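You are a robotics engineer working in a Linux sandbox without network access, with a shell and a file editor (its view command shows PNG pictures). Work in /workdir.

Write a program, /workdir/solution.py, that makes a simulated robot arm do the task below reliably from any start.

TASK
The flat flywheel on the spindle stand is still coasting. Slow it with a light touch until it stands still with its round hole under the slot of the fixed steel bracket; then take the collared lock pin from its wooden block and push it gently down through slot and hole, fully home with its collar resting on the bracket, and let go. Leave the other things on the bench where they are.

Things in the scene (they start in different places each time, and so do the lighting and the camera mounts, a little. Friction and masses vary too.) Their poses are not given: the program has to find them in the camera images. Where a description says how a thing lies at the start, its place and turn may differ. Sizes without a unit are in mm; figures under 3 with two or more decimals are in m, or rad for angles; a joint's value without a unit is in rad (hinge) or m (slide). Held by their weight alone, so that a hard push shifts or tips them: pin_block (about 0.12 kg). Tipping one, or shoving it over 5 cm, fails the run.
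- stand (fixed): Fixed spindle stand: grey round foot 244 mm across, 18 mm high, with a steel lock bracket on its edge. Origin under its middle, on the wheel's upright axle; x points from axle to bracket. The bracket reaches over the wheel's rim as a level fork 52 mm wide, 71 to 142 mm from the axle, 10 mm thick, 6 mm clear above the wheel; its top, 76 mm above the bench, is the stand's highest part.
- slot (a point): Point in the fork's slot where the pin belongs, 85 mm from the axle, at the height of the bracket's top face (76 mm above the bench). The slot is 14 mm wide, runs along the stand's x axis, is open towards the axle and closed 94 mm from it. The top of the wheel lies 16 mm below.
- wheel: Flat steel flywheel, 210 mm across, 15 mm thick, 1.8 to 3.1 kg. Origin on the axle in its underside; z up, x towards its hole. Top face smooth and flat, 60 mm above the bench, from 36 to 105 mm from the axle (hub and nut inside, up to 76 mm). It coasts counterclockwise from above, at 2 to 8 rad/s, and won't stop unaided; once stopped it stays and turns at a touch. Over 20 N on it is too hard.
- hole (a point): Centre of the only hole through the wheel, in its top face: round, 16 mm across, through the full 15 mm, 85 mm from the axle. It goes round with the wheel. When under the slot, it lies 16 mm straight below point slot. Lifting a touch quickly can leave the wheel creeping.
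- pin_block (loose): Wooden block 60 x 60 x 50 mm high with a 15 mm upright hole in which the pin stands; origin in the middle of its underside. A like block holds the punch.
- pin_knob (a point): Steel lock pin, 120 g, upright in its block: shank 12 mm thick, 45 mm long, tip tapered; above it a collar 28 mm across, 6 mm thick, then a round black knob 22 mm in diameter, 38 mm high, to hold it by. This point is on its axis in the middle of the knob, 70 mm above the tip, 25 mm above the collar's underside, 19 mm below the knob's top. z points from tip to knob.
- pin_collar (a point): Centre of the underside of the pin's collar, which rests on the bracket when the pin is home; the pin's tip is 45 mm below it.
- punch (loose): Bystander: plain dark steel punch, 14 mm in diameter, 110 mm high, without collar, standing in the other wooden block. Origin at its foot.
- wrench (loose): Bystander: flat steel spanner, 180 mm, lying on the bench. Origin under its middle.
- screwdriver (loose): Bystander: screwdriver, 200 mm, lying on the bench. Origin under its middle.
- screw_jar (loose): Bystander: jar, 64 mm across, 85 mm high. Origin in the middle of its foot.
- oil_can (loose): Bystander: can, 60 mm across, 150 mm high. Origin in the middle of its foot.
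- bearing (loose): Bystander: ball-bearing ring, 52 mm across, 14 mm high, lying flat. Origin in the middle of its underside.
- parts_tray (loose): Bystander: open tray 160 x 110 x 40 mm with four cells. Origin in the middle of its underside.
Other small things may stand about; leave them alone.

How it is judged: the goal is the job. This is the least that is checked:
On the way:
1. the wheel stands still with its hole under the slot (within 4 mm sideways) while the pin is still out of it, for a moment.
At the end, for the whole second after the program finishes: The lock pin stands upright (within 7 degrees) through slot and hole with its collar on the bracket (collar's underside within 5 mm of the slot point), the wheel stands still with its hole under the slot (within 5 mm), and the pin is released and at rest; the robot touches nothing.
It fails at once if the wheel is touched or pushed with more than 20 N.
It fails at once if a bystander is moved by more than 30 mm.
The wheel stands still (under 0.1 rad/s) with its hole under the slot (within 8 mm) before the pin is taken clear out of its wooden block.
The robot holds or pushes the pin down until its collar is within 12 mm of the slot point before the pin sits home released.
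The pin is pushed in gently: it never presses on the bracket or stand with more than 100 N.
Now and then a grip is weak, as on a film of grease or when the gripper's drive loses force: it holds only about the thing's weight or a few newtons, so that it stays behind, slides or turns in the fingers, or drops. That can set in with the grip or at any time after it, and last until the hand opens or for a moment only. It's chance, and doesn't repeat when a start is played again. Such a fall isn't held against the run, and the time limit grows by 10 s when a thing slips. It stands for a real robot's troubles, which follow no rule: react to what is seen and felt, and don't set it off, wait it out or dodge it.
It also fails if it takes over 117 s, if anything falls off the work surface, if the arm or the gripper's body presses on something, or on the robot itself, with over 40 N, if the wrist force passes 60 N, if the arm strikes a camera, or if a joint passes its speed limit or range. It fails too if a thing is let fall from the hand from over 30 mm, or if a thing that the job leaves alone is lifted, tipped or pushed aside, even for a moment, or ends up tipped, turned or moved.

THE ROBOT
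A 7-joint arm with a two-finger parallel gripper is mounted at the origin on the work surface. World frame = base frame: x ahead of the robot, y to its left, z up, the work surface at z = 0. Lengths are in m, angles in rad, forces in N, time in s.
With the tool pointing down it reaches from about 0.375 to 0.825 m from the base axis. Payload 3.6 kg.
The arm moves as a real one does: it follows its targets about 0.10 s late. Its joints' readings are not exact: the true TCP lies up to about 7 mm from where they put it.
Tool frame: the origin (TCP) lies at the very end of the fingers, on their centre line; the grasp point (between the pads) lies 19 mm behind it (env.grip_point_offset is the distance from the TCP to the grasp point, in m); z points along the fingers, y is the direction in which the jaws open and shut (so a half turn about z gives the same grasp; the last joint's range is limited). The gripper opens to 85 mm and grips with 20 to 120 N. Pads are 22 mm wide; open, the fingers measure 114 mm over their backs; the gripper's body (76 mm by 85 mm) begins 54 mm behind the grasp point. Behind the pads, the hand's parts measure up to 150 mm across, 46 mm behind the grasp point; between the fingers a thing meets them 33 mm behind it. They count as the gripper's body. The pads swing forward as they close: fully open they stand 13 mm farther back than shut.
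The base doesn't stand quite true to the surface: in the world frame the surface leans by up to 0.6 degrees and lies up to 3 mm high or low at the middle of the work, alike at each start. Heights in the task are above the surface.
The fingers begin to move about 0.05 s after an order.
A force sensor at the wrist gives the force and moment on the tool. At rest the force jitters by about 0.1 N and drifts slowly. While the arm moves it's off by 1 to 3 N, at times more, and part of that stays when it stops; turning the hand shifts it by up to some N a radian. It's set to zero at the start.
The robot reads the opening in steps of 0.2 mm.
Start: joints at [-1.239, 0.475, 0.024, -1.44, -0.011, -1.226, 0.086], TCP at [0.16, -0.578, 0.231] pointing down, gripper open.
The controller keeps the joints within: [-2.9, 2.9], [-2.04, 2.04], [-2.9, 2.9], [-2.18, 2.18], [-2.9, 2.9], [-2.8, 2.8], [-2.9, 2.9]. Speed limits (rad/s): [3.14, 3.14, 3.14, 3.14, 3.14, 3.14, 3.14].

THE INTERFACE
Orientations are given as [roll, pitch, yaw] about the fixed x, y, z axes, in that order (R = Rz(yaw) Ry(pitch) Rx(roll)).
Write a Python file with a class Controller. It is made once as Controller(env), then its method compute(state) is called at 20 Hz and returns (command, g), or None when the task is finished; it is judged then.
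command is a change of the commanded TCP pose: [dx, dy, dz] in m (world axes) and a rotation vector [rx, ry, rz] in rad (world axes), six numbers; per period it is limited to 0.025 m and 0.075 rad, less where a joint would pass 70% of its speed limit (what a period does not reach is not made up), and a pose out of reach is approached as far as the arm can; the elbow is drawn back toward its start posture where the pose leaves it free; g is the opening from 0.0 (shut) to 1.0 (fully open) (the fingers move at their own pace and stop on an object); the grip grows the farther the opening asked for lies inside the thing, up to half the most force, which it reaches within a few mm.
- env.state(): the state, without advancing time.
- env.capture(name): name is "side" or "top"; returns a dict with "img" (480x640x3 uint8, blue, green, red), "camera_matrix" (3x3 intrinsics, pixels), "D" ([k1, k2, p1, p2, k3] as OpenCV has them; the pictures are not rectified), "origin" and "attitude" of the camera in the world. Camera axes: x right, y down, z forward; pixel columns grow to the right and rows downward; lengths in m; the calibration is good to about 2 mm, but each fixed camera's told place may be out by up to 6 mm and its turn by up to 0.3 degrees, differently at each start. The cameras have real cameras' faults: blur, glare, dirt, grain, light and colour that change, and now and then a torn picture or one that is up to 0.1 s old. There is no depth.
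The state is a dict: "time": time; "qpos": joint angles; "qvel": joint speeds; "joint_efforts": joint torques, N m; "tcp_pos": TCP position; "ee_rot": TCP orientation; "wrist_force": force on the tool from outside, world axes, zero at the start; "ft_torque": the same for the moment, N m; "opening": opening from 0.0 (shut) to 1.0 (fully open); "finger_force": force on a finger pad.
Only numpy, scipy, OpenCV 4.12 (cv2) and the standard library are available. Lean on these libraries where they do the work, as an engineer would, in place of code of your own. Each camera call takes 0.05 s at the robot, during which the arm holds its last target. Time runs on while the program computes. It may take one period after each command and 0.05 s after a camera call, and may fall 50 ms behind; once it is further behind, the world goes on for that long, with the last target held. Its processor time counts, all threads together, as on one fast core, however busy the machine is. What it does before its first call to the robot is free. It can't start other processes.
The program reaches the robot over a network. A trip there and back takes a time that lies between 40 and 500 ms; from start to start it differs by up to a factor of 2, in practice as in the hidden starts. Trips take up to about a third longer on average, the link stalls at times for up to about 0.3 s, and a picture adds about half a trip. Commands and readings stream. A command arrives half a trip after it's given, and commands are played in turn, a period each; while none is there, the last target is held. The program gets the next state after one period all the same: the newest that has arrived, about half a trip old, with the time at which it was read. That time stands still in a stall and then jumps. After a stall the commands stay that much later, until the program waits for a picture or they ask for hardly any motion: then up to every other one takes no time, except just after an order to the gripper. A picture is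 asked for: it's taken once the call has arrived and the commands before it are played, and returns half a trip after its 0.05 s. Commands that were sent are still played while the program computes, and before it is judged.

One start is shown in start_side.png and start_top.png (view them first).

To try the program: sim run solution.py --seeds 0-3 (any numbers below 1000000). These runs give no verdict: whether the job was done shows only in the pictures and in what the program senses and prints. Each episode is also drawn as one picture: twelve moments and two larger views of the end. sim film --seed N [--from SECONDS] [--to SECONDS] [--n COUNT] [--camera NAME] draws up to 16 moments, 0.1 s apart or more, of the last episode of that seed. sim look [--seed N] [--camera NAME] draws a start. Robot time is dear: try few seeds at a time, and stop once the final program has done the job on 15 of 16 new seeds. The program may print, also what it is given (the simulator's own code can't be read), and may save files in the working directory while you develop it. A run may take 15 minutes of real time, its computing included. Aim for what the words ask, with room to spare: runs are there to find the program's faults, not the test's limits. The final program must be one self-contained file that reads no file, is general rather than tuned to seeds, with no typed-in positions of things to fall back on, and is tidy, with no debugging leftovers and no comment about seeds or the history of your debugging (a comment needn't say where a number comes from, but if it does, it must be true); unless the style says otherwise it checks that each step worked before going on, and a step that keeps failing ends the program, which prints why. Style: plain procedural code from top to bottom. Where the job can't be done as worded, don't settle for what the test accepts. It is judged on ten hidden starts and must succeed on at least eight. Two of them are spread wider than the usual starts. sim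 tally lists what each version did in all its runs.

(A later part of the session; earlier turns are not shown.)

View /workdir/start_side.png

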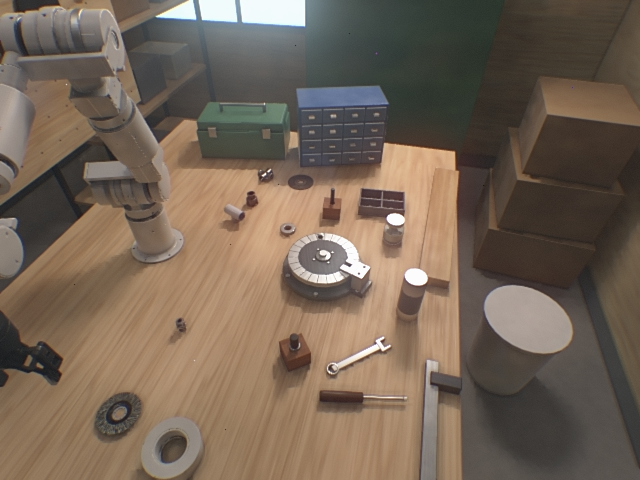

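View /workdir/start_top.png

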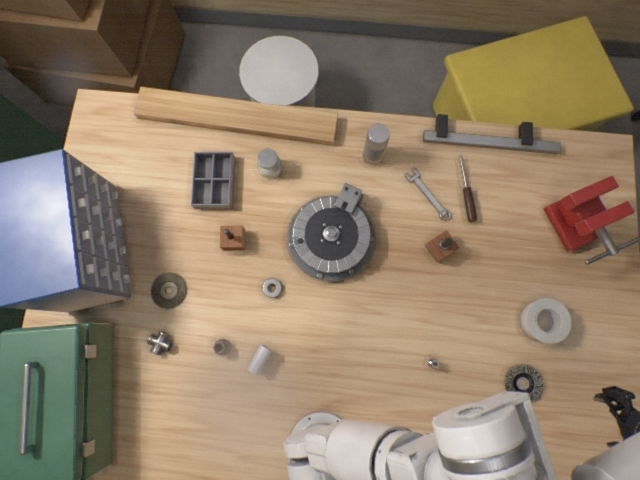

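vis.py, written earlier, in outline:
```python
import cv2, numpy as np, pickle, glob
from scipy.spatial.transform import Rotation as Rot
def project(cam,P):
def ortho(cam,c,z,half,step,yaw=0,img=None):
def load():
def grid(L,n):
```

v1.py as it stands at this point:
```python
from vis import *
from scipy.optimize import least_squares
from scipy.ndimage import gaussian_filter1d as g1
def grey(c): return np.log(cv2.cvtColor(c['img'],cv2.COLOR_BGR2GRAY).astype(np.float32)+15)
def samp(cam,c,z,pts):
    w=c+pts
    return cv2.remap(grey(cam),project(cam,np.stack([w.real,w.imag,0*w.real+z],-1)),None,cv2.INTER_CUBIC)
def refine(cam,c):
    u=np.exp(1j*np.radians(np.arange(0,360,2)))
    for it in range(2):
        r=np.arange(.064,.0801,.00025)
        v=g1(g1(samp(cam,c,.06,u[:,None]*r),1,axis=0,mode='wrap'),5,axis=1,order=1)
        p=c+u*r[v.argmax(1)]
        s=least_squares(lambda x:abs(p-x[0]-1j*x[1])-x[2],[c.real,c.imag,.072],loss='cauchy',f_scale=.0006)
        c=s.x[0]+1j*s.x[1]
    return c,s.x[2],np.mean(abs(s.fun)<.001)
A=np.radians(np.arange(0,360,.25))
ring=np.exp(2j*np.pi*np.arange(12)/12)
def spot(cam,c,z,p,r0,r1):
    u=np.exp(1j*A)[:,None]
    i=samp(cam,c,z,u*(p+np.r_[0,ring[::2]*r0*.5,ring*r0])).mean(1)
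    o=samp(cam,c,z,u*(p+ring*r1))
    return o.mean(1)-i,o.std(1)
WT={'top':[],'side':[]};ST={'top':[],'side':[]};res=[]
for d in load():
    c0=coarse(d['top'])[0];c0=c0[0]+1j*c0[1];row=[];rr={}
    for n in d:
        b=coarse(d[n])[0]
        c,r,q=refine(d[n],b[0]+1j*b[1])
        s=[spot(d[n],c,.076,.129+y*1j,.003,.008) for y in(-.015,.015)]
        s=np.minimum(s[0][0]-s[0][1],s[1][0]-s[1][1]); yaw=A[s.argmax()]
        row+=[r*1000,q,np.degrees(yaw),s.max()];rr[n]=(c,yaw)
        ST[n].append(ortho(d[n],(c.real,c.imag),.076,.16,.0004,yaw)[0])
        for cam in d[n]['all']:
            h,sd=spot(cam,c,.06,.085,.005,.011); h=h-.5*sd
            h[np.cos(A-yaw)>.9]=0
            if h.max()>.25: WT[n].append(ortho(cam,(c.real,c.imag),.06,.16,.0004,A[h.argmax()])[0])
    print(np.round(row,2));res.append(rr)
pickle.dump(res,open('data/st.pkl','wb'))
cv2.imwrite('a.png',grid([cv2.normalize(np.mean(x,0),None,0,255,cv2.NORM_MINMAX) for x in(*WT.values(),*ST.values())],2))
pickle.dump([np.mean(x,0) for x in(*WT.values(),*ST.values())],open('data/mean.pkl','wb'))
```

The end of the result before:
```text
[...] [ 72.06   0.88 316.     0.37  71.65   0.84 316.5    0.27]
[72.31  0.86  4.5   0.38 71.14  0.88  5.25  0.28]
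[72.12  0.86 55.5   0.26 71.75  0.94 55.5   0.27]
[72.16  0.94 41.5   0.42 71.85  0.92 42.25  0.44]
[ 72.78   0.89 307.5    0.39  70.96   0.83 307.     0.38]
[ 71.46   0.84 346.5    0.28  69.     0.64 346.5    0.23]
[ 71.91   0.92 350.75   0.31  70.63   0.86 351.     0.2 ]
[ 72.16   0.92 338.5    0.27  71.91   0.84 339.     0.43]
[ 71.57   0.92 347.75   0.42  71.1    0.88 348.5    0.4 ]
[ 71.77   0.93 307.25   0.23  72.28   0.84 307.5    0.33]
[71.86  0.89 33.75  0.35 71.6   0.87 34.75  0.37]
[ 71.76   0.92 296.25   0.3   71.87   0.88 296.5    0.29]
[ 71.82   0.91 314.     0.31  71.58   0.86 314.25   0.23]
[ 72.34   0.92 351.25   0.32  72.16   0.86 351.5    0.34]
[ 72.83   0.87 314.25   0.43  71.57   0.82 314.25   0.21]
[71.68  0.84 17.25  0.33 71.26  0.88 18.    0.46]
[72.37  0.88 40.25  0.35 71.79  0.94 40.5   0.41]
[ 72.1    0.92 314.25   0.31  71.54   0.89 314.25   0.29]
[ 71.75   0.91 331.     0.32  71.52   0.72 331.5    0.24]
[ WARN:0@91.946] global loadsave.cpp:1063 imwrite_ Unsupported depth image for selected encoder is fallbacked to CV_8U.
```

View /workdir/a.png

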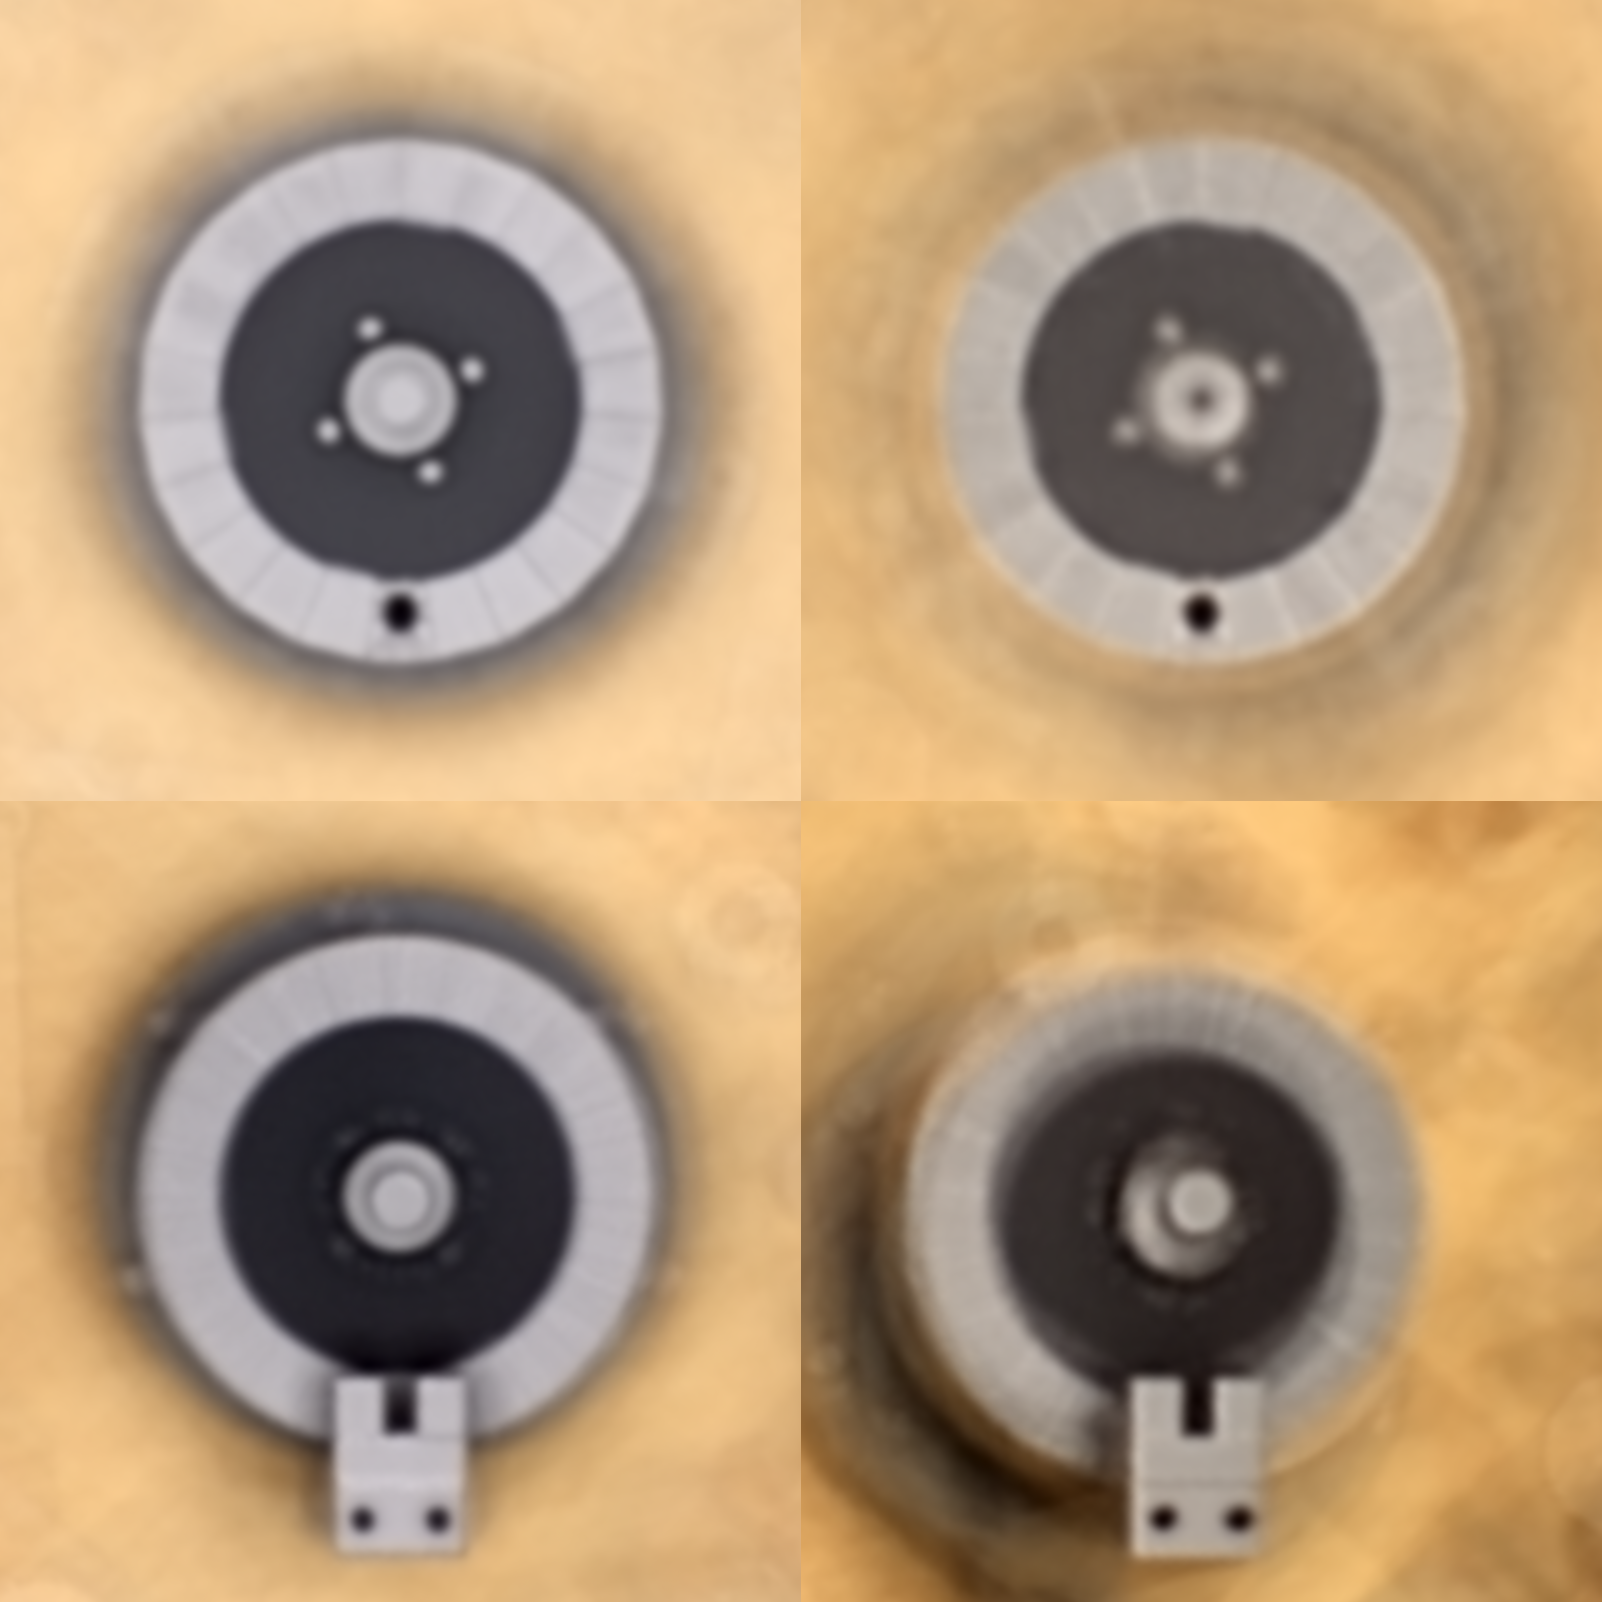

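```bash
cd /workdir; cat > v2.py <<'E'
src=open('v1.py').read().split("WT={")[0];exec(src)
from scipy.signal import find_peaks
np.set_printoptions(suppress=True,linewidth=200)
res=pickle.load(open('data/st.pkl','rb'));D=load()
prof=[];E={'top':[],'side':[]};names=[]
u=np.exp(1j*A)[:,None]
for d,rr in zip(D,res):
  for n in d:
    c,yaw=rr[n]
    for cam in d[n]['all']:
        h,sd=spot(cam,c,.06,.085,.005,.011); h=g1(h,4,mode='wrap'); h[np.cos(A-yaw)>.9]=0
        if h.max()<.25: continue
        k=h.argmax()
        v=samp(cam,c,.06,u*np.arange(.078,.101,.002)).mean(1)
        v=abs(v-g1(v,8,mode='wrap'))
        v[np.cos(A-yaw)>.85]=0
        v=np.minimum(v/np.percentile(v,90),1.5)
        prof.append(np.roll(v,-k));names.append(n)
        e=[]
        for z in(.06,.062,.064):
            b=sum(-spot(cam,c,z,.031*np.exp(1j*(.4+j*np.pi/2)),.002,.006)[0] for j in range(4))
            e.append((np.degrees(A[b.argmax()]-A[k])+45)%90-45)
        E[n].append(e)
for n in E: print(n,len(E[n]),np.mean(E[n],0),np.std(E[n],0))
m=np.mean(prof,0)
for it in range(3):
    sh=[max(range(-12,13),key=lambda s:np.roll(p,s)@m) for p in prof]
    m=np.mean([np.roll(p,s) for p,s in zip(prof,sh)],0)
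sh=np.array(sh)*.25;names=np.array(names)
for n in E:print(n,sh[names==n].mean(),sh[names==n].std())
m=g1(m,2,mode='wrap');pk=find_peaks(m,distance=30)[0];print(pk*.25,np.diff(pk)*.25,np.round(m[pk],2))
cv2.imwrite('a.png',grid([ortho(d['top'],(.52,0),.05,.45,.003)[0] for d in D],6))
E
time python3 v2.py
```

View /workdir/a.png

```text
top 62 [-0.0483871  -0.03629032 -0.04032258] [0.61045777 0.59032313 0.5647465 ]
side 62 [ 0.49193548 -0.07258065 -0.27419355] [10.55190395  1.29545351  0.96376873]
top -0.09274193548387097 0.47356291728608985
side -0.028225806451612902 0.6042604762889882
[  0.25  23.25  39.    54.5   70.25  85.75 101.75 117.   132.75 148.5  164.25 180.   195.5  211.25 227.   242.5  258.25 273.75 289.5  305.25 320.75 336.5  354.5 ] [23.   15.75 15.5  15.75 15.5  16.   15.25 15.75 15.75 15.75 15.75 15.5  15.75 15.75 15.5  15.75 15.5  15.75 15.75 15.5  15.75 18.  ] [1.4  0.74 0.71 0.63 0.62 0.67 0.66 0.67 0.62 0.67 0.66 0.56 0.62 0.65 0.63 0.67 0.72 0.71 0.72 0.79 0.83 0.8  1.25]

real	0m34.095s
user	0m34.238s
sys	0m3.337s
```

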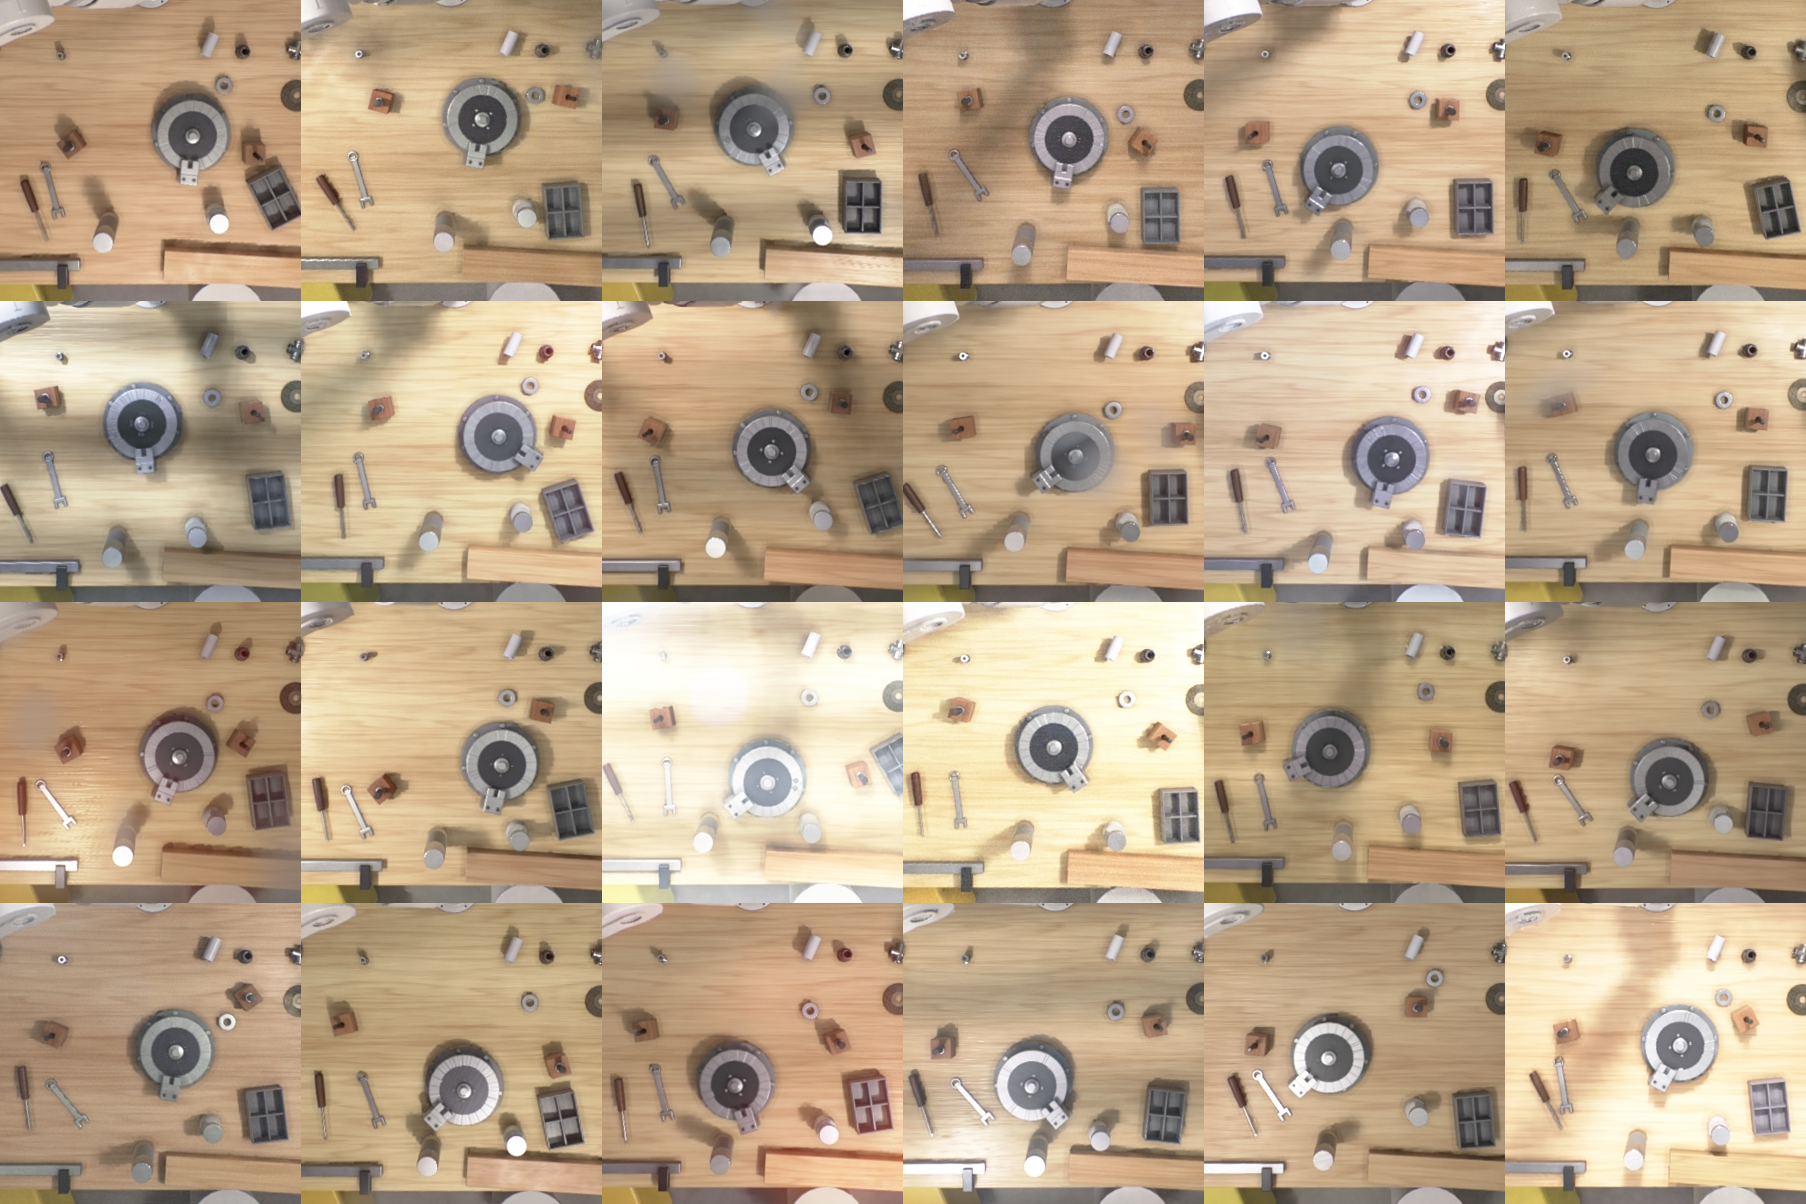

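```bash
cd /workdir; cat > part_vision.py <<'E'
"""Stop the flywheel with its hole under the bracket's slot and lock it with the pin.

Places on the bench are complex numbers x + iy (m), so that a product with exp(ia) turns them by a.
The steps of the job are generators that yield one robot command a period; job() runs them in order.
"""
from types import SimpleNamespace

import cv2
import numpy as np
from scipy.ndimage import gaussian_filter1d
from scipy.optimize import least_squares
from scipy.spatial.transform import Rotation

CAMERAS = ("top", "side")
PERIOD = 0.05

# Wheel and stand; heights are above the bench.
WHEEL_TOP, WHEEL_R, DARK_DISC_R, HOLE_R = 0.060, 0.105, 0.072, 0.085
BOLT_TOP, BOLTS = 0.064, 0.031 * np.exp(1j * (0.4 + np.arange(4) * np.pi / 2))
SEAMS = np.radians(180 + 15.67 * np.arange(-10, 11))
FORK_TOP, FORK_FRONT, FORK_HALF_WIDTH, SLOT_END = 0.076, 0.071, 0.026, 0.094
FORK_SCREWS = (0.129 + 0.015j, 0.129 - 0.015j)

# Blocks, and what stands in them as cylinders (radius, bottom, top).
BLOCK_HALF, BLOCK_TOP = 0.030, 0.050
PIN_SHAPE = ((0.014, 0.050, 0.056), (0.011, 0.056, 0.094))
PUNCH_SHAPE = ((0.007, 0.050, 0.114),)

ANGLES = np.radians(np.arange(0, 360, 0.25))
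RING = np.exp(2j * np.pi * np.arange(12) / 12)


class StepFailed(Exception):
    """A step of the job cannot be done; the message says why."""


def wrap(angle, period=2 * np.pi):
    return (angle + period / 2) % period - period / 2


def point(place, z):
    return np.stack(np.broadcast_arrays(np.real(place), np.imag(place), z), axis=-1)


def flat(p):
    return p[0] + 1j * p[1]


# ---------------------------------------------------------------- pictures

def take_view(env, name, count=1):
    """The median of some pictures, undistorted at double size, with its projection matrix."""
    shots = [env.capture(name) for _ in range(count)]
    shot = shots[0]
    image = np.sort([s["img"] for s in shots], axis=0)[count // 2]
    matrix = np.diag([2.0, 2.0, 1.0]) @ shot["camera_matrix"]
    size = (2 * image.shape[1], 2 * image.shape[0])
    maps = cv2.initUndistortRectifyMap(shot["camera_matrix"], shot["D"], None, matrix, size, cv2.CV_16SC2)
    image = cv2.remap(image, *maps, cv2.INTER_CUBIC, borderMode=cv2.BORDER_REPLICATE)
    colour = cv2.LUT(image, np.log(np.arange(256, dtype=np.float32) + 15))
    to_camera = Rotation.from_euler("xyz", shot["attitude"]).as_matrix().T
    return SimpleNamespace(name=name, colour=colour, grey=cv2.cvtColor(colour, cv2.COLOR_BGR2GRAY),
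                           origin=np.array(shot["origin"]),
                           projection=matrix @ np.c_[to_camera, -to_camera @ shot["origin"]])


def project(view, places, z):
    pixels = point(places, z) @ view.projection[:, :3].T + view.projection[:, 3]
    return pixels[..., :2] / pixels[..., 2:]


def sample(view, image, places, z):
    """The image's values at a 2-D array of places at height z."""
    return cv2.remap(image, project(view, places, z).astype(np.float32), None, cv2.INTER_LINEAR,
                     borderMode=cv2.BORDER_REPLICATE)


def square_grid(half, step):
    ticks = step * np.arange(-round(half / step), round(half / step) + 1)
    return ticks[:, None] + 1j * ticks


def reach_grid(step):
    """A grid over the bench ahead of the robot, and a mask of the part in or near its reach."""
    places = square_grid(0.87, step)
    places = places[places[:, 0].real > 0]
    return places, (abs(places) > 0.3) & (abs(places) < 0.87)


def spot_contrast(view, axle, z, spot, inner, outer):
    """For a round spot turned about the axle by each of ANGLES: how much darker it is than a ring
    around it, and how uneven that ring is."""
    turns = np.exp(1j * ANGLES)[:, None]
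    core = sample(view, view.grey, axle + turns * (spot + inner * np.r_[0, RING[::2] / 2, RING]), z)
    around = sample(view, view.grey, axle + turns * (spot + outer * RING), z)
    return around.mean(axis=1) - core.mean(axis=1), around.std(axis=1)


def smooth(curve, width):
    return gaussian_filter1d(curve, width, mode="wrap")


# ---------------------------------------------------------------- finding the stand

def circle_scores(view, places, step):
    """How well the edges around each place run along the wheel's rim and its dark inner disc."""
    plan = sample(view, view.grey, places, WHEEL_TOP)
    slope = cv2.Sobel(plan, -1, 0, 1) + 1j * cv2.Sobel(plan, -1, 1, 0)
    edges = slope ** 2 / (abs(slope) ** 2 + 0.3 ** 2)
    offsets = square_grid(0.12, step)
    weights = sum(np.exp(-0.5 * ((abs(offsets) - r) / 0.002) ** 2) for r in (DARK_DISC_R, WHEEL_R))
    kernel = np.exp(2j * np.angle(offsets)) * weights / weights.sum()
    return sum(cv2.filter2D(part(edges).copy(), -1, part(kernel).copy()) for part in (np.real, np.imag))


def fit_axle(view, axle):
    """Centre of the circle through the dark disc's edge, and the share of the edge that fits it."""
    rays = np.exp(1j * ANGLES[::8])
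    for span in (0.014, 0.007):
        radii = DARK_DISC_R + np.arange(-span, span, 0.00025)
        strip = sample(view, view.grey, axle + rays[:, None] * radii, WHEEL_TOP)
        rise = gaussian_filter1d(gaussian_filter1d(strip, 1, axis=0, mode="wrap"), 5, axis=1, order=1)
        edge = axle + rays * radii[rise.argmax(axis=1)]
        fit = least_squares(lambda c: abs(edge - flat(c)) - c[2], point(axle, DARK_DISC_R),
                            loss="cauchy", f_scale=span / 10)
        axle = flat(fit.x)
    return axle, np.mean(abs(fit.fun) < 0.001)


def find_stand(views):
    """Axle and direction of the bracket, as each camera sees them and on average; None if not seen."""
    step = 0.003
    places, in_reach = reach_grid(step)
    scores = [circle_scores(view, places, step) for view in views]
    joint = sum(cv2.dilate(score, np.ones((5, 5))) for score in scores) * in_reach
    if joint.max() < 0.7:
        return None
    near = abs(places - places.flat[joint.argmax()]) < 0.018
    axles, trust, screws = {}, {}, {}
    for view, score in zip(views, scores):
        axle, share = fit_axle(view, places.flat[(score * near).argmax()])
        axles[view.name], trust[view.name] = axle, min(share / 0.75, 1) ** 4
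        screws[view.name] = np.array([spot_contrast(view, axle, FORK_TOP, s, 0.003, 0.008) for s in FORK_SCREWS])
    both_dark = sum((s[:, 0] - s[:, 1]).min(axis=0) for s in screws.values())
    if both_dark.max() < 0.15 or max(trust.values()) < 0.5:
        return None
    rough = wrap(ANGLES[both_dark.argmax()])
    off = wrap(ANGLES - rough)
    yaws = {name: rough + off[(smooth(s[:, 0].sum(axis=0), 3) * (abs(off) < 0.04)).argmax()]
            for name, s in screws.items()}
    weights = list(trust.values())
    return SimpleNamespace(seen_axle=axles, seen_yaw=yaws, trust=trust,
                           axle=np.average(list(axles.values()), weights=weights),
                           heading=np.exp(1j * np.average(list(yaws.values()), weights=weights)))


# ---------------------------------------------------------------- finding the hole

def hole_evidence(view, stand):
    """Evidence, in units of its own noise, for the hole lying at each of ANGLES from the slot:
    one row each from the hole itself, the hub's four bolts and the seams on the rim."""
    axle, heading = stand.seen_axle[view.name], np.exp(1j * stand.seen_yaw[view.name])
    from_slot = abs(wrap(ANGLES))

    def in_noise_units(curve, least_noise):
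        curve = curve - np.median(curve)
        return curve / max(1.5 * np.median(abs(curve)), least_noise)

    dark, uneven = spot_contrast(view, axle, WHEEL_TOP, HOLE_R * heading, 0.005, 0.011)
    hole = np.maximum(in_noise_units(smooth(dark - 0.7 * uneven, 4), 0.02), 0) * (from_slot > 0.35)

    bolts = [spot_contrast(view, axle, BOLT_TOP, bolt * heading, 0.002, 0.006) for bolt in BOLTS]
    bolts = np.sort([-dark - 0.5 * uneven for dark, uneven in bolts], axis=0)[1:3].mean(axis=0)
    bolts = np.maximum(in_noise_units(smooth(bolts, 6), 0.02), 0)

    spokes = np.exp(1j * ANGLES)[:, None] * heading * np.arange(0.078, 0.101, 0.002)
    rim = sample(view, view.grey, axle + spokes, WHEEL_TOP).mean(axis=1)
    lines = abs(smooth(rim, 2) - smooth(rim, 8)) * (from_slot > 0.5)
    lines = np.minimum(lines / max(np.percentile(lines, 90), 0.01), 1.5)
    lines -= lines[from_slot > 0.5].mean() * (from_slot > 0.5)
    seams = np.interp(ANGLES[:, None] + SEAMS, ANGLES, lines, period=2 * np.pi).sum(axis=1) / 2
    return np.array([hole, bolts, seams]) * stand.trust[view.name]


def find_hole(views, stand):
    """Angle of the hole counterclockwise from the slot; None if the views do not settle it.

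    The bolts leave four choices. It is the one where the hole shows or, if it shows at none, the one
    that the bracket hides. Bolts and seams then give the exact angle."""
    hole, bolts, seams = np.mean([hole_evidence(view, stand) for view in views], axis=0)
    if bolts.max() < 3:
        return None
    choices = wrap(ANGLES[bolts.argmax()] + np.arange(4) * np.pi / 2)
    shows = np.array([hole[abs(wrap(ANGLES - choice)) < 0.05].max() for choice in choices])
    shows = np.where(abs(choices) < 0.5, np.maximum(shows, 3), shows)
    if shows.max() < 3:
        return None
    near = abs(wrap(ANGLES - choices[shows.argmax()])) < 0.05
    return wrap(ANGLES[near][(bolts + seams)[near].argmax()])


# ---------------------------------------------------------------- finding the pin

def block_candidates(views, count):
    """The places that look most like a red-brown block with something dark standing in it."""
    step = 0.003
    places, in_reach = reach_grid(step)
    distance = abs(square_grid(0.075, step))
    face, bench = (distance > 0.012) & (distance < 0.030), (distance > 0.050) & (distance < 0.075)
    joint = 0
    for view in views:
        plan = sample(view, view.colour, places, BLOCK_TOP)
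        red = cv2.filter2D(plan[..., 2] - plan[..., 1], -1, face / face.sum() - bench / bench.sum())
        upright = np.mean([sample(view, view.colour[..., 2].copy(), places, z) for z in (0.06, 0.07, 0.08)], axis=0)
        dark = cv2.filter2D(plan[..., 2].copy(), -1, face / face.sum()) - upright
        score = np.sqrt(np.maximum(red, 0) * np.clip(dark, 0, 0.5))
        joint = joint + cv2.GaussianBlur(cv2.dilate(score, np.ones((3, 3))), (0, 0), 1) * in_reach
    found = []
    for _ in range(count):
        found.append((places.flat[joint.argmax()], joint.max()))
        joint[abs(places - found[-1][0]) < 0.06] = 0
    return found


def block_faces(view, place, yaw, shape):
    """Outlines in the picture of a block's visible faces and of what stands in it, back to front."""
    corners = place + BLOCK_HALF * np.exp(1j * yaw) * np.array([1 + 1j, -1 + 1j, -1 - 1j, 1 - 1j])
    faces = []
    for a, b in zip(corners, np.roll(corners, -1)):
        if ((flat(view.origin) - a) / (a + b - 2 * place)).real > 0:
            faces.append(project(view, np.array([a, b, b, a]), np.array([0, 0, BLOCK_TOP, BLOCK_TOP])))
    faces.append(project(view, corners, BLOCK_TOP))
    for radius, bottom, top in shape:
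        lid = project(view, place + radius * RING, top)
        faces += [np.r_[lid, project(view, place + radius * RING, bottom)], lid]
    return faces


def fit_block(view, guess, shape):
    """Fit a drawing of a block holding `shape`, each face in the colour that suits it best.
    Returns the place and the share of the picture's variance there that the drawing leaves unexplained."""
    middle = project(view, guess, BLOCK_TOP)
    half = int(abs(project(view, guess + 0.07 * RING, BLOCK_TOP) - middle).max())
    size, corner = 2 * half + 1, np.round(middle) - half
    patch = cv2.getRectSubPix(view.colour, (size, size), tuple(corner + half)).reshape(-1, 3).astype(float)
    brightness = patch.mean(axis=1, keepdims=True)
    patch = np.c_[brightness, 2 * (patch - brightness)]
    pixels = np.mgrid[:size, :size][::-1].reshape(2, -1).T.astype(np.float32)

    def misfit(pose):
        layers = [np.ones(size * size, np.float32)]
        for outline in block_faces(view, guess + flat(pose), pose[2], shape):
            hull = cv2.convexHull((outline - corner).astype(np.float32))[:, 0]
            inward = (np.roll(hull, -1, axis=0) - hull) @ np.float32([[0, 1], [-1, 0]])
            inward /= np.linalg.norm(inward, axis=1, keepdims=True)
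            cover = np.clip((inward @ pixels.T - (inward * hull).sum(axis=1)[:, None]).min(axis=0) + 0.5, 0, 1)
            layers = [layer * (1 - cover) for layer in layers] + [cover]
        layers = [cv2.GaussianBlur(layer.reshape(size, size), (0, 0), 1.3).ravel() for layer in layers]
        basis = np.r_[layers, pixels.T / size].astype(float)
        colours = np.linalg.solve(basis @ basis.T + 0.001 * np.eye(len(basis)), basis @ patch)
        return (basis.T @ colours - patch).ravel()

    def slopes(pose):
        here = misfit(pose)
        return np.transpose([(misfit(pose + d) - here) / d.sum() for d in np.diag([0.0002, 0.0002, 0.005])])

    start = min(([0, 0, yaw] for yaw in np.arange(6) * np.pi / 12), key=lambda pose: np.sum(misfit(pose) ** 2))
    fit = least_squares(misfit, start, slopes, x_scale=[0.01, 0.01, 0.3], ftol=0.001, max_nfev=12)
    return guess + flat(fit.x), np.sum(fit.fun ** 2) / np.sum((patch - patch.mean(axis=0)) ** 2)
E
cat > tv.py <<'E'
import os;os.environ['OMP_NUM_THREADS']=os.environ['OPENBLAS_NUM_THREADS']='1'
from part_vision import *
import pickle,glob,time
from vis import grid
cv2.setNumThreads(1)
np.set_printoptions(suppress=True,linewidth=200,precision=3)
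class Env:
    def __init__(s,f): o=pickle.load(open(f,'rb'));s.o={n:[c for c in o if c['name']==n][:3] for n in CAMERAS};s.k=0
    def capture(s,n): s.k+=1;return s.o[n][s.k%3]
if __name__=='__main__':
  L=[]
  for i,f in enumerate(sorted(glob.glob('data/p0*'))):
    e=Env(f);t=time.time();V=[take_view(e,n,3) for n in CAMERAS];t1=time.time();s=find_stand(V);t2=time.time()
    C=block_candidates(V,4);t3=time.time()
    print(i,np.round(s.axle,3),np.degrees(list(s.seen_yaw.values())),np.array(list(s.trust.values())),np.array([c[1] for c in C]))
    for c,_ in sorted(C[:2],key=lambda c:c[0].imag)+C[2:3]:
        R=[[fit_block(v,c,sh) for sh in(PIN_SHAPE,PUNCH_SHAPE)] for v in V]
        m=np.array([[x[1] for x in r] for r in R]);k=int(np.log(m[:,0]/m[:,1]).sum()>0)
        d=(R[0][k][0]-s.seen_axle['top'])-(R[1][k][0]-s.seen_axle['side'])
        print('    ',np.round(c,3),m.ravel(),np.log(m[:,1]/m[:,0]),np.round(d*1000,1))
        if c!=C[2][0]:
          for v,r in zip(V,R):
            o=np.round(project(v,c,.05));im=cv2.resize(np.clip(np.exp(cv2.getRectSubPix(v.colour,(75,75),tuple(o)))-15,0,255).astype(np.uint8),None,fx=2,fy=2)
            cv2.circle(im,tuple(np.int32(((project(v,r[k][0],(.094,.114)[k])-o+37)*2+.5)*16)),24,((0,255,0),(255,0,0))[k],-1,cv2.LINE_AA,4);L.append(im)
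  print(t1-t,t2-t1,t3-t2,time.time()-t3)
  cv2.imwrite('a.png',grid(L,12))
E
python3 tv.py
```

View /workdir/a.png

```text
0 (0.471+0.128j) [-5.5 -5.5] [1 1] [0.461 0.43  0.378 0.363]
     (0.504-0.243j) [0.253 0.277 0.164 0.201] [0.088 0.201] (-2.9+1.3j)
     (0.531+0.306j) [0.614 0.597 0.379 0.328] [-0.028 -0.145] (-4.1-3.5j)
     (0.222+0.762j) [0.592 0.591 0.307 0.331] [-0.002  0.074] (-15.3+20.2j)
1 (0.427+0.091j) [-9.75 -9.25] [1 1] [0.572 0.478 0.346 0.343]
     (0.363+0.342j) [0.213 0.206 0.212 0.109] [-0.034 -0.659] (-2+1.3j)
     (0.252+0.804j) [0.285 0.3   0.47  0.462] [ 0.052 -0.018] (-6.3-6.8j)
     (0.375-0.213j) [0.197 0.227 0.161 0.207] [0.138 0.256] (-1.6+0.1j)
2 (0.453+0.008j) [28.25 29.25] [1 1] [0.539 0.444 0.436 0.327]
     (0.432-0.267j) [0.219 0.247 0.201 0.23 ] [0.12  0.134] (-2.2+2.7j)
     (0.507+0.327j) [0.256 0.226 0.232 0.153] [-0.127 -0.415] (-2.7-4j)
     (0.219+0.774j) [0.431 0.517 0.356 0.376] [0.182 0.053] (5.2+26.4j)
3 (0.486+0.05j) [-9.25 -9.  ] [1.    0.971] [0.482 0.444 0.373 0.33 ]
     (0.375-0.258j) [0.213 0.28  0.119 0.151] [0.272 0.244] (2.1-0.5j)
     (0.501+0.267j) [0.374 0.382 0.286 0.192] [ 0.021 -0.4  ] (-1.9+0.9j)
     (0.258+0.822j) [0.325 0.345 0.585 0.58 ] [ 0.061 -0.008] (-4+12.6j)
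4 (0.578-0.044j) [-34. -34.] [1 1] [0.376 0.371 0.345 0.342]
     (0.399+0.285j) [0.245 0.269 0.43  0.41 ] [ 0.093 -0.048] (1.3+3.5j)
     (0.252+0.813j) [0.372 0.396 0.499 0.488] [ 0.061 -0.022] (1.5+7.5j)
     (0.615-0.615j) [0.351 0.359 0.706 0.711] [0.022 0.007] (1.6+11.2j)
5 (0.584-0.061j) [-44.   -43.75] [1 1] [0.476 0.471 0.381 0.327]
     (0.51-0.336j) [0.151 0.192 0.137 0.176] [0.245 0.248] (-1.7-0.4j)
     (0.48+0.297j) [0.268 0.243 0.315 0.254] [-0.096 -0.215] (-2.5+1.6j)
     (0.261+0.81j) [0.515 0.535 0.45  0.45 ] [0.037 0.001] (-3.4+23.4j)
6 (0.437-0.026j) [4.5 5. ] [1 1] [0.534 0.478 0.452 0.424]
     (0.363-0.318j) [0.174 0.193 0.256 0.279] [0.104 0.086] (-1-1.5j)
     (0.405+0.306j) [0.15  0.154 0.465 0.441] [ 0.029 -0.053] (-2.6+4.8j)
     (0.003-0.468j) [0.752 0.75  0.598 0.581] [-0.002 -0.029] (30.5-7.9j)
7 (0.476+0.136j) [55.75 55.75] [1 1] [0.596 0.469 0.46  0.379]
     (0.396-0.222j) [0.23  0.276 0.125 0.19 ] [0.183 0.414] (2.3-0.9j)
     (0.453+0.333j) [0.193 0.193 0.412 0.388] [ 0.001 -0.06 ] (1.5-6j)
     (0.252+0.819j) [0.347 0.368 0.556 0.548] [ 0.06  -0.015] (-3.4+10.8j)
8 (0.518+0.057j) [41.75 42.  ] [1 1] [0.453 0.448 0.375 0.375]
     (0.462-0.309j) [0.294 0.278 0.25  0.202] [-0.054 -0.213] (-2.7+4j)
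     (0.255+0.81j) [0.334 0.346 0.503 0.486] [ 0.034 -0.034] (-5.3-11.9j)
     (0.174-0.732j) [0.407 0.41  0.477 0.478] [0.008 0.002] (5.1-21.7j)
9 (0.531+0.065j) [-52.5 -53. ] [1 1] [0.532 0.401 0.388 0.371]
     (0.456-0.282j) [0.223 0.223 0.15  0.12 ] [-0.003 -0.221] (-2+0.5j)
     (0.468+0.39j) [0.37  0.399 0.198 0.25 ] [0.076 0.232] (2.8+2.4j)
     (0.237+0.246j) [0.46  0.505 0.57  0.613] [0.094 0.072] (-8.5+29.9j)
10 (0.54+0.112j) [-13.5  -13.25] [1.    0.645] [0.508 0.505 0.467 0.454]
     (0.483-0.273j) [0.377 0.394 0.21  0.166] [ 0.042 -0.238] (0.6+0.8j)
     (0.372+0.33j) [0.368 0.382 0.292 0.316] [0.039 0.079] (-0.1+5.1j)
     (0.234+0.252j) [0.339 0.411 0.572 0.63 ] [0.193 0.096] (-12.4+29j)
11 (0.53-0.008j) [-9.  -9.5] [1 1] [0.397 0.351 0.329 0.271]
     (0.426+0.306j) [0.316 0.307 0.439 0.37 ] [-0.031 -0.17 ] (-0.4+3.5j)
     (0.237+0.816j) [0.513 0.515 0.402 0.405] [0.003 0.006] (8.7+29.5j)
     (0.651-0.576j) [0.181 0.188 0.601 0.633] [0.036 0.053] (-1.4-14.8j)
12 (0.527+0.088j) [-21.5  -20.75] [1 1] [0.567 0.472 0.398 0.359]
     (0.513-0.249j) [0.292 0.297 0.218 0.262] [0.017 0.183] (-5.6+2.9j)
     (0.492+0.267j) [0.359 0.261 0.357 0.317] [-0.32  -0.119] (0.3-2.9j)
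     (0.243+0.807j) [0.413 0.427 0.448 0.438] [ 0.033 -0.022] (-3.2-1.8j)
13 (0.553+0.149j) [-12.5 -11.5] [1 1] [0.553 0.492 0.384 0.352]
     (0.633-0.216j) [0.228 0.246 0.097 0.145] [0.074 0.402] (-3.8+1.1j)
     (0.396+0.267j) [0.384 0.388 0.439 0.369] [ 0.01  -0.174] (-1.6+1.6j)
     (0.231+0.747j) [0.464 0.468 0.281 0.317] [0.009 0.12 ] (2.4+1.9j)
14 (0.61+0.048j) [-52.5  -52.75] [1 1] [0.508 0.395 0.255 0.242]
     (0.423-0.282j) [0.189 0.193 0.14  0.118] [ 0.02 -0.17] (1.3+2.6j)
     (0.597+0.33j) [0.35  0.392 0.197 0.206] [0.116 0.043] (-0.6-1.4j)
     (0.219+0.762j) [0.408 0.43  0.438 0.425] [ 0.053 -0.029] (3.8+30.3j)
15 (0.499+0.001j) [34.   34.75] [1 1] [0.523 0.458 0.308 0.261]
     (0.393-0.282j) [0.204 0.255 0.151 0.177] [0.219 0.159] (-2.4+0.7j)
     (0.468+0.321j) [0.266 0.246 0.391 0.347] [-0.078 -0.121] (-2.1+9.8j)
     (0.228+0.756j) [0.615 0.605 0.336 0.354] [-0.016  0.054] (-7.8+11.9j)
16 (0.519-0.074j) [-63.75 -63.75] [1 1] [0.472 0.448 0.393 0.39 ]
     (0.471-0.321j) [0.228 0.226 0.275 0.231] [-0.008 -0.175] (-1.4+5j)
     (0.492+0.261j) [0.224 0.287 0.231 0.28 ] [0.249 0.193] (4.4-0j)
     (0.243+0.807j) [0.326 0.335 0.401 0.388] [ 0.028 -0.033] (23.7+1.1j)
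17 (0.602+0.039j) [-46. -46.] [1 1] [0.531 0.52  0.446 0.388]
     (0.537-0.288j) [0.33  0.351 0.136 0.186] [0.061 0.318] (0.1+1.7j)
     (0.435+0.312j) [0.191 0.196 0.388 0.337] [ 0.026 -0.139] (-2.4+0.8j)
     (0.243+0.813j) [0.413 0.437 0.296 0.307] [0.057 0.036] (9.8+15.5j)
18 (0.508+0.074j) [-8.75 -8.5 ] [1 1] [0.46  0.409 0.342 0.326]
     (0.465-0.303j) [0.285 0.286 0.183 0.148] [ 0.004 -0.211] (-3.6+2.4j)
     (0.225+0.792j) [0.431 0.481 0.319 0.365] [0.11  0.133] (-6.1+18.7j)
     (0.348+0.294j) [0.367 0.381 0.356 0.401] [0.038 0.118] (-4.2-4.1j)
19 (0.622+0.033j) [-45.75 -45.75] [1 1] [0.52  0.454 0.448 0.322]
     (0.432-0.336j) [0.278 0.282 0.249 0.213] [ 0.016 -0.159] (-4.3-0.3j)
     (0.252+0.822j) [0.309 0.341 0.509 0.501] [ 0.099 -0.015] (-11.5-12j)
     (0.555+0.315j) [0.518 0.531 0.213 0.258] [0.025 0.19 ] (-6.6-0.6j)
20 (0.614-0.05j) [17.5 18. ] [1 1] [0.44  0.417 0.378 0.374]
     (0.456-0.327j) [0.243 0.231 0.225 0.181] [-0.053 -0.221] (-2.4+0.2j)
     (0.258+0.813j) [0.312 0.323 0.535 0.53 ] [ 0.037 -0.01 ] (-8.9+25j)
     (0.489+0.252j) [0.28  0.282 0.182 0.22 ] [0.007 0.191] (-3.9+0.5j)
21 (0.613-0.069j) [40.   40.75] [1 1] [0.462 0.377 0.37  0.315]
     (0.507-0.345j) [0.326 0.346 0.198 0.244] [0.06  0.213] (-3.1+1j)
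     (0.438+0.3j) [0.264 0.253 0.387 0.315] [-0.044 -0.203] (-3.4+0.5j)
     (0.24+0.816j) [0.343 0.361 0.367 0.351] [ 0.051 -0.044] (17.7+2.7j)
22 (0.531-0.075j) [-45.75 -46.  ] [1 1] [0.487 0.458 0.423 0.313]
     (0.498-0.303j) [0.321 0.288 0.266 0.237] [-0.107 -0.116] (-2.3+3.9j)
     (0.249+0.816j) [0.289 0.302 0.493 0.478] [ 0.046 -0.029] (-5.1-11.4j)
     (0.381+0.183j) [0.3   0.336 0.241 0.281] [0.116 0.153] (-2.6+0.9j)
23 (0.495+0.076j) [-29.   -29.25] [1.    0.759] [0.592 0.479 0.408 0.382]
     (0.459-0.282j) [0.146 0.198 0.126 0.156] [0.304 0.211] (-0.5+5.1j)
     (0.42+0.267j) [0.33  0.331 0.429 0.343] [ 0.002 -0.224] (2.2-4j)
     (0.657-0.57j) [0.161 0.165 0.523 0.586] [0.022 0.114] (-11.4-9.5j)
0.14391565322875977 0.11889338493347168 0.21163034439086914 2.88057541847229
```

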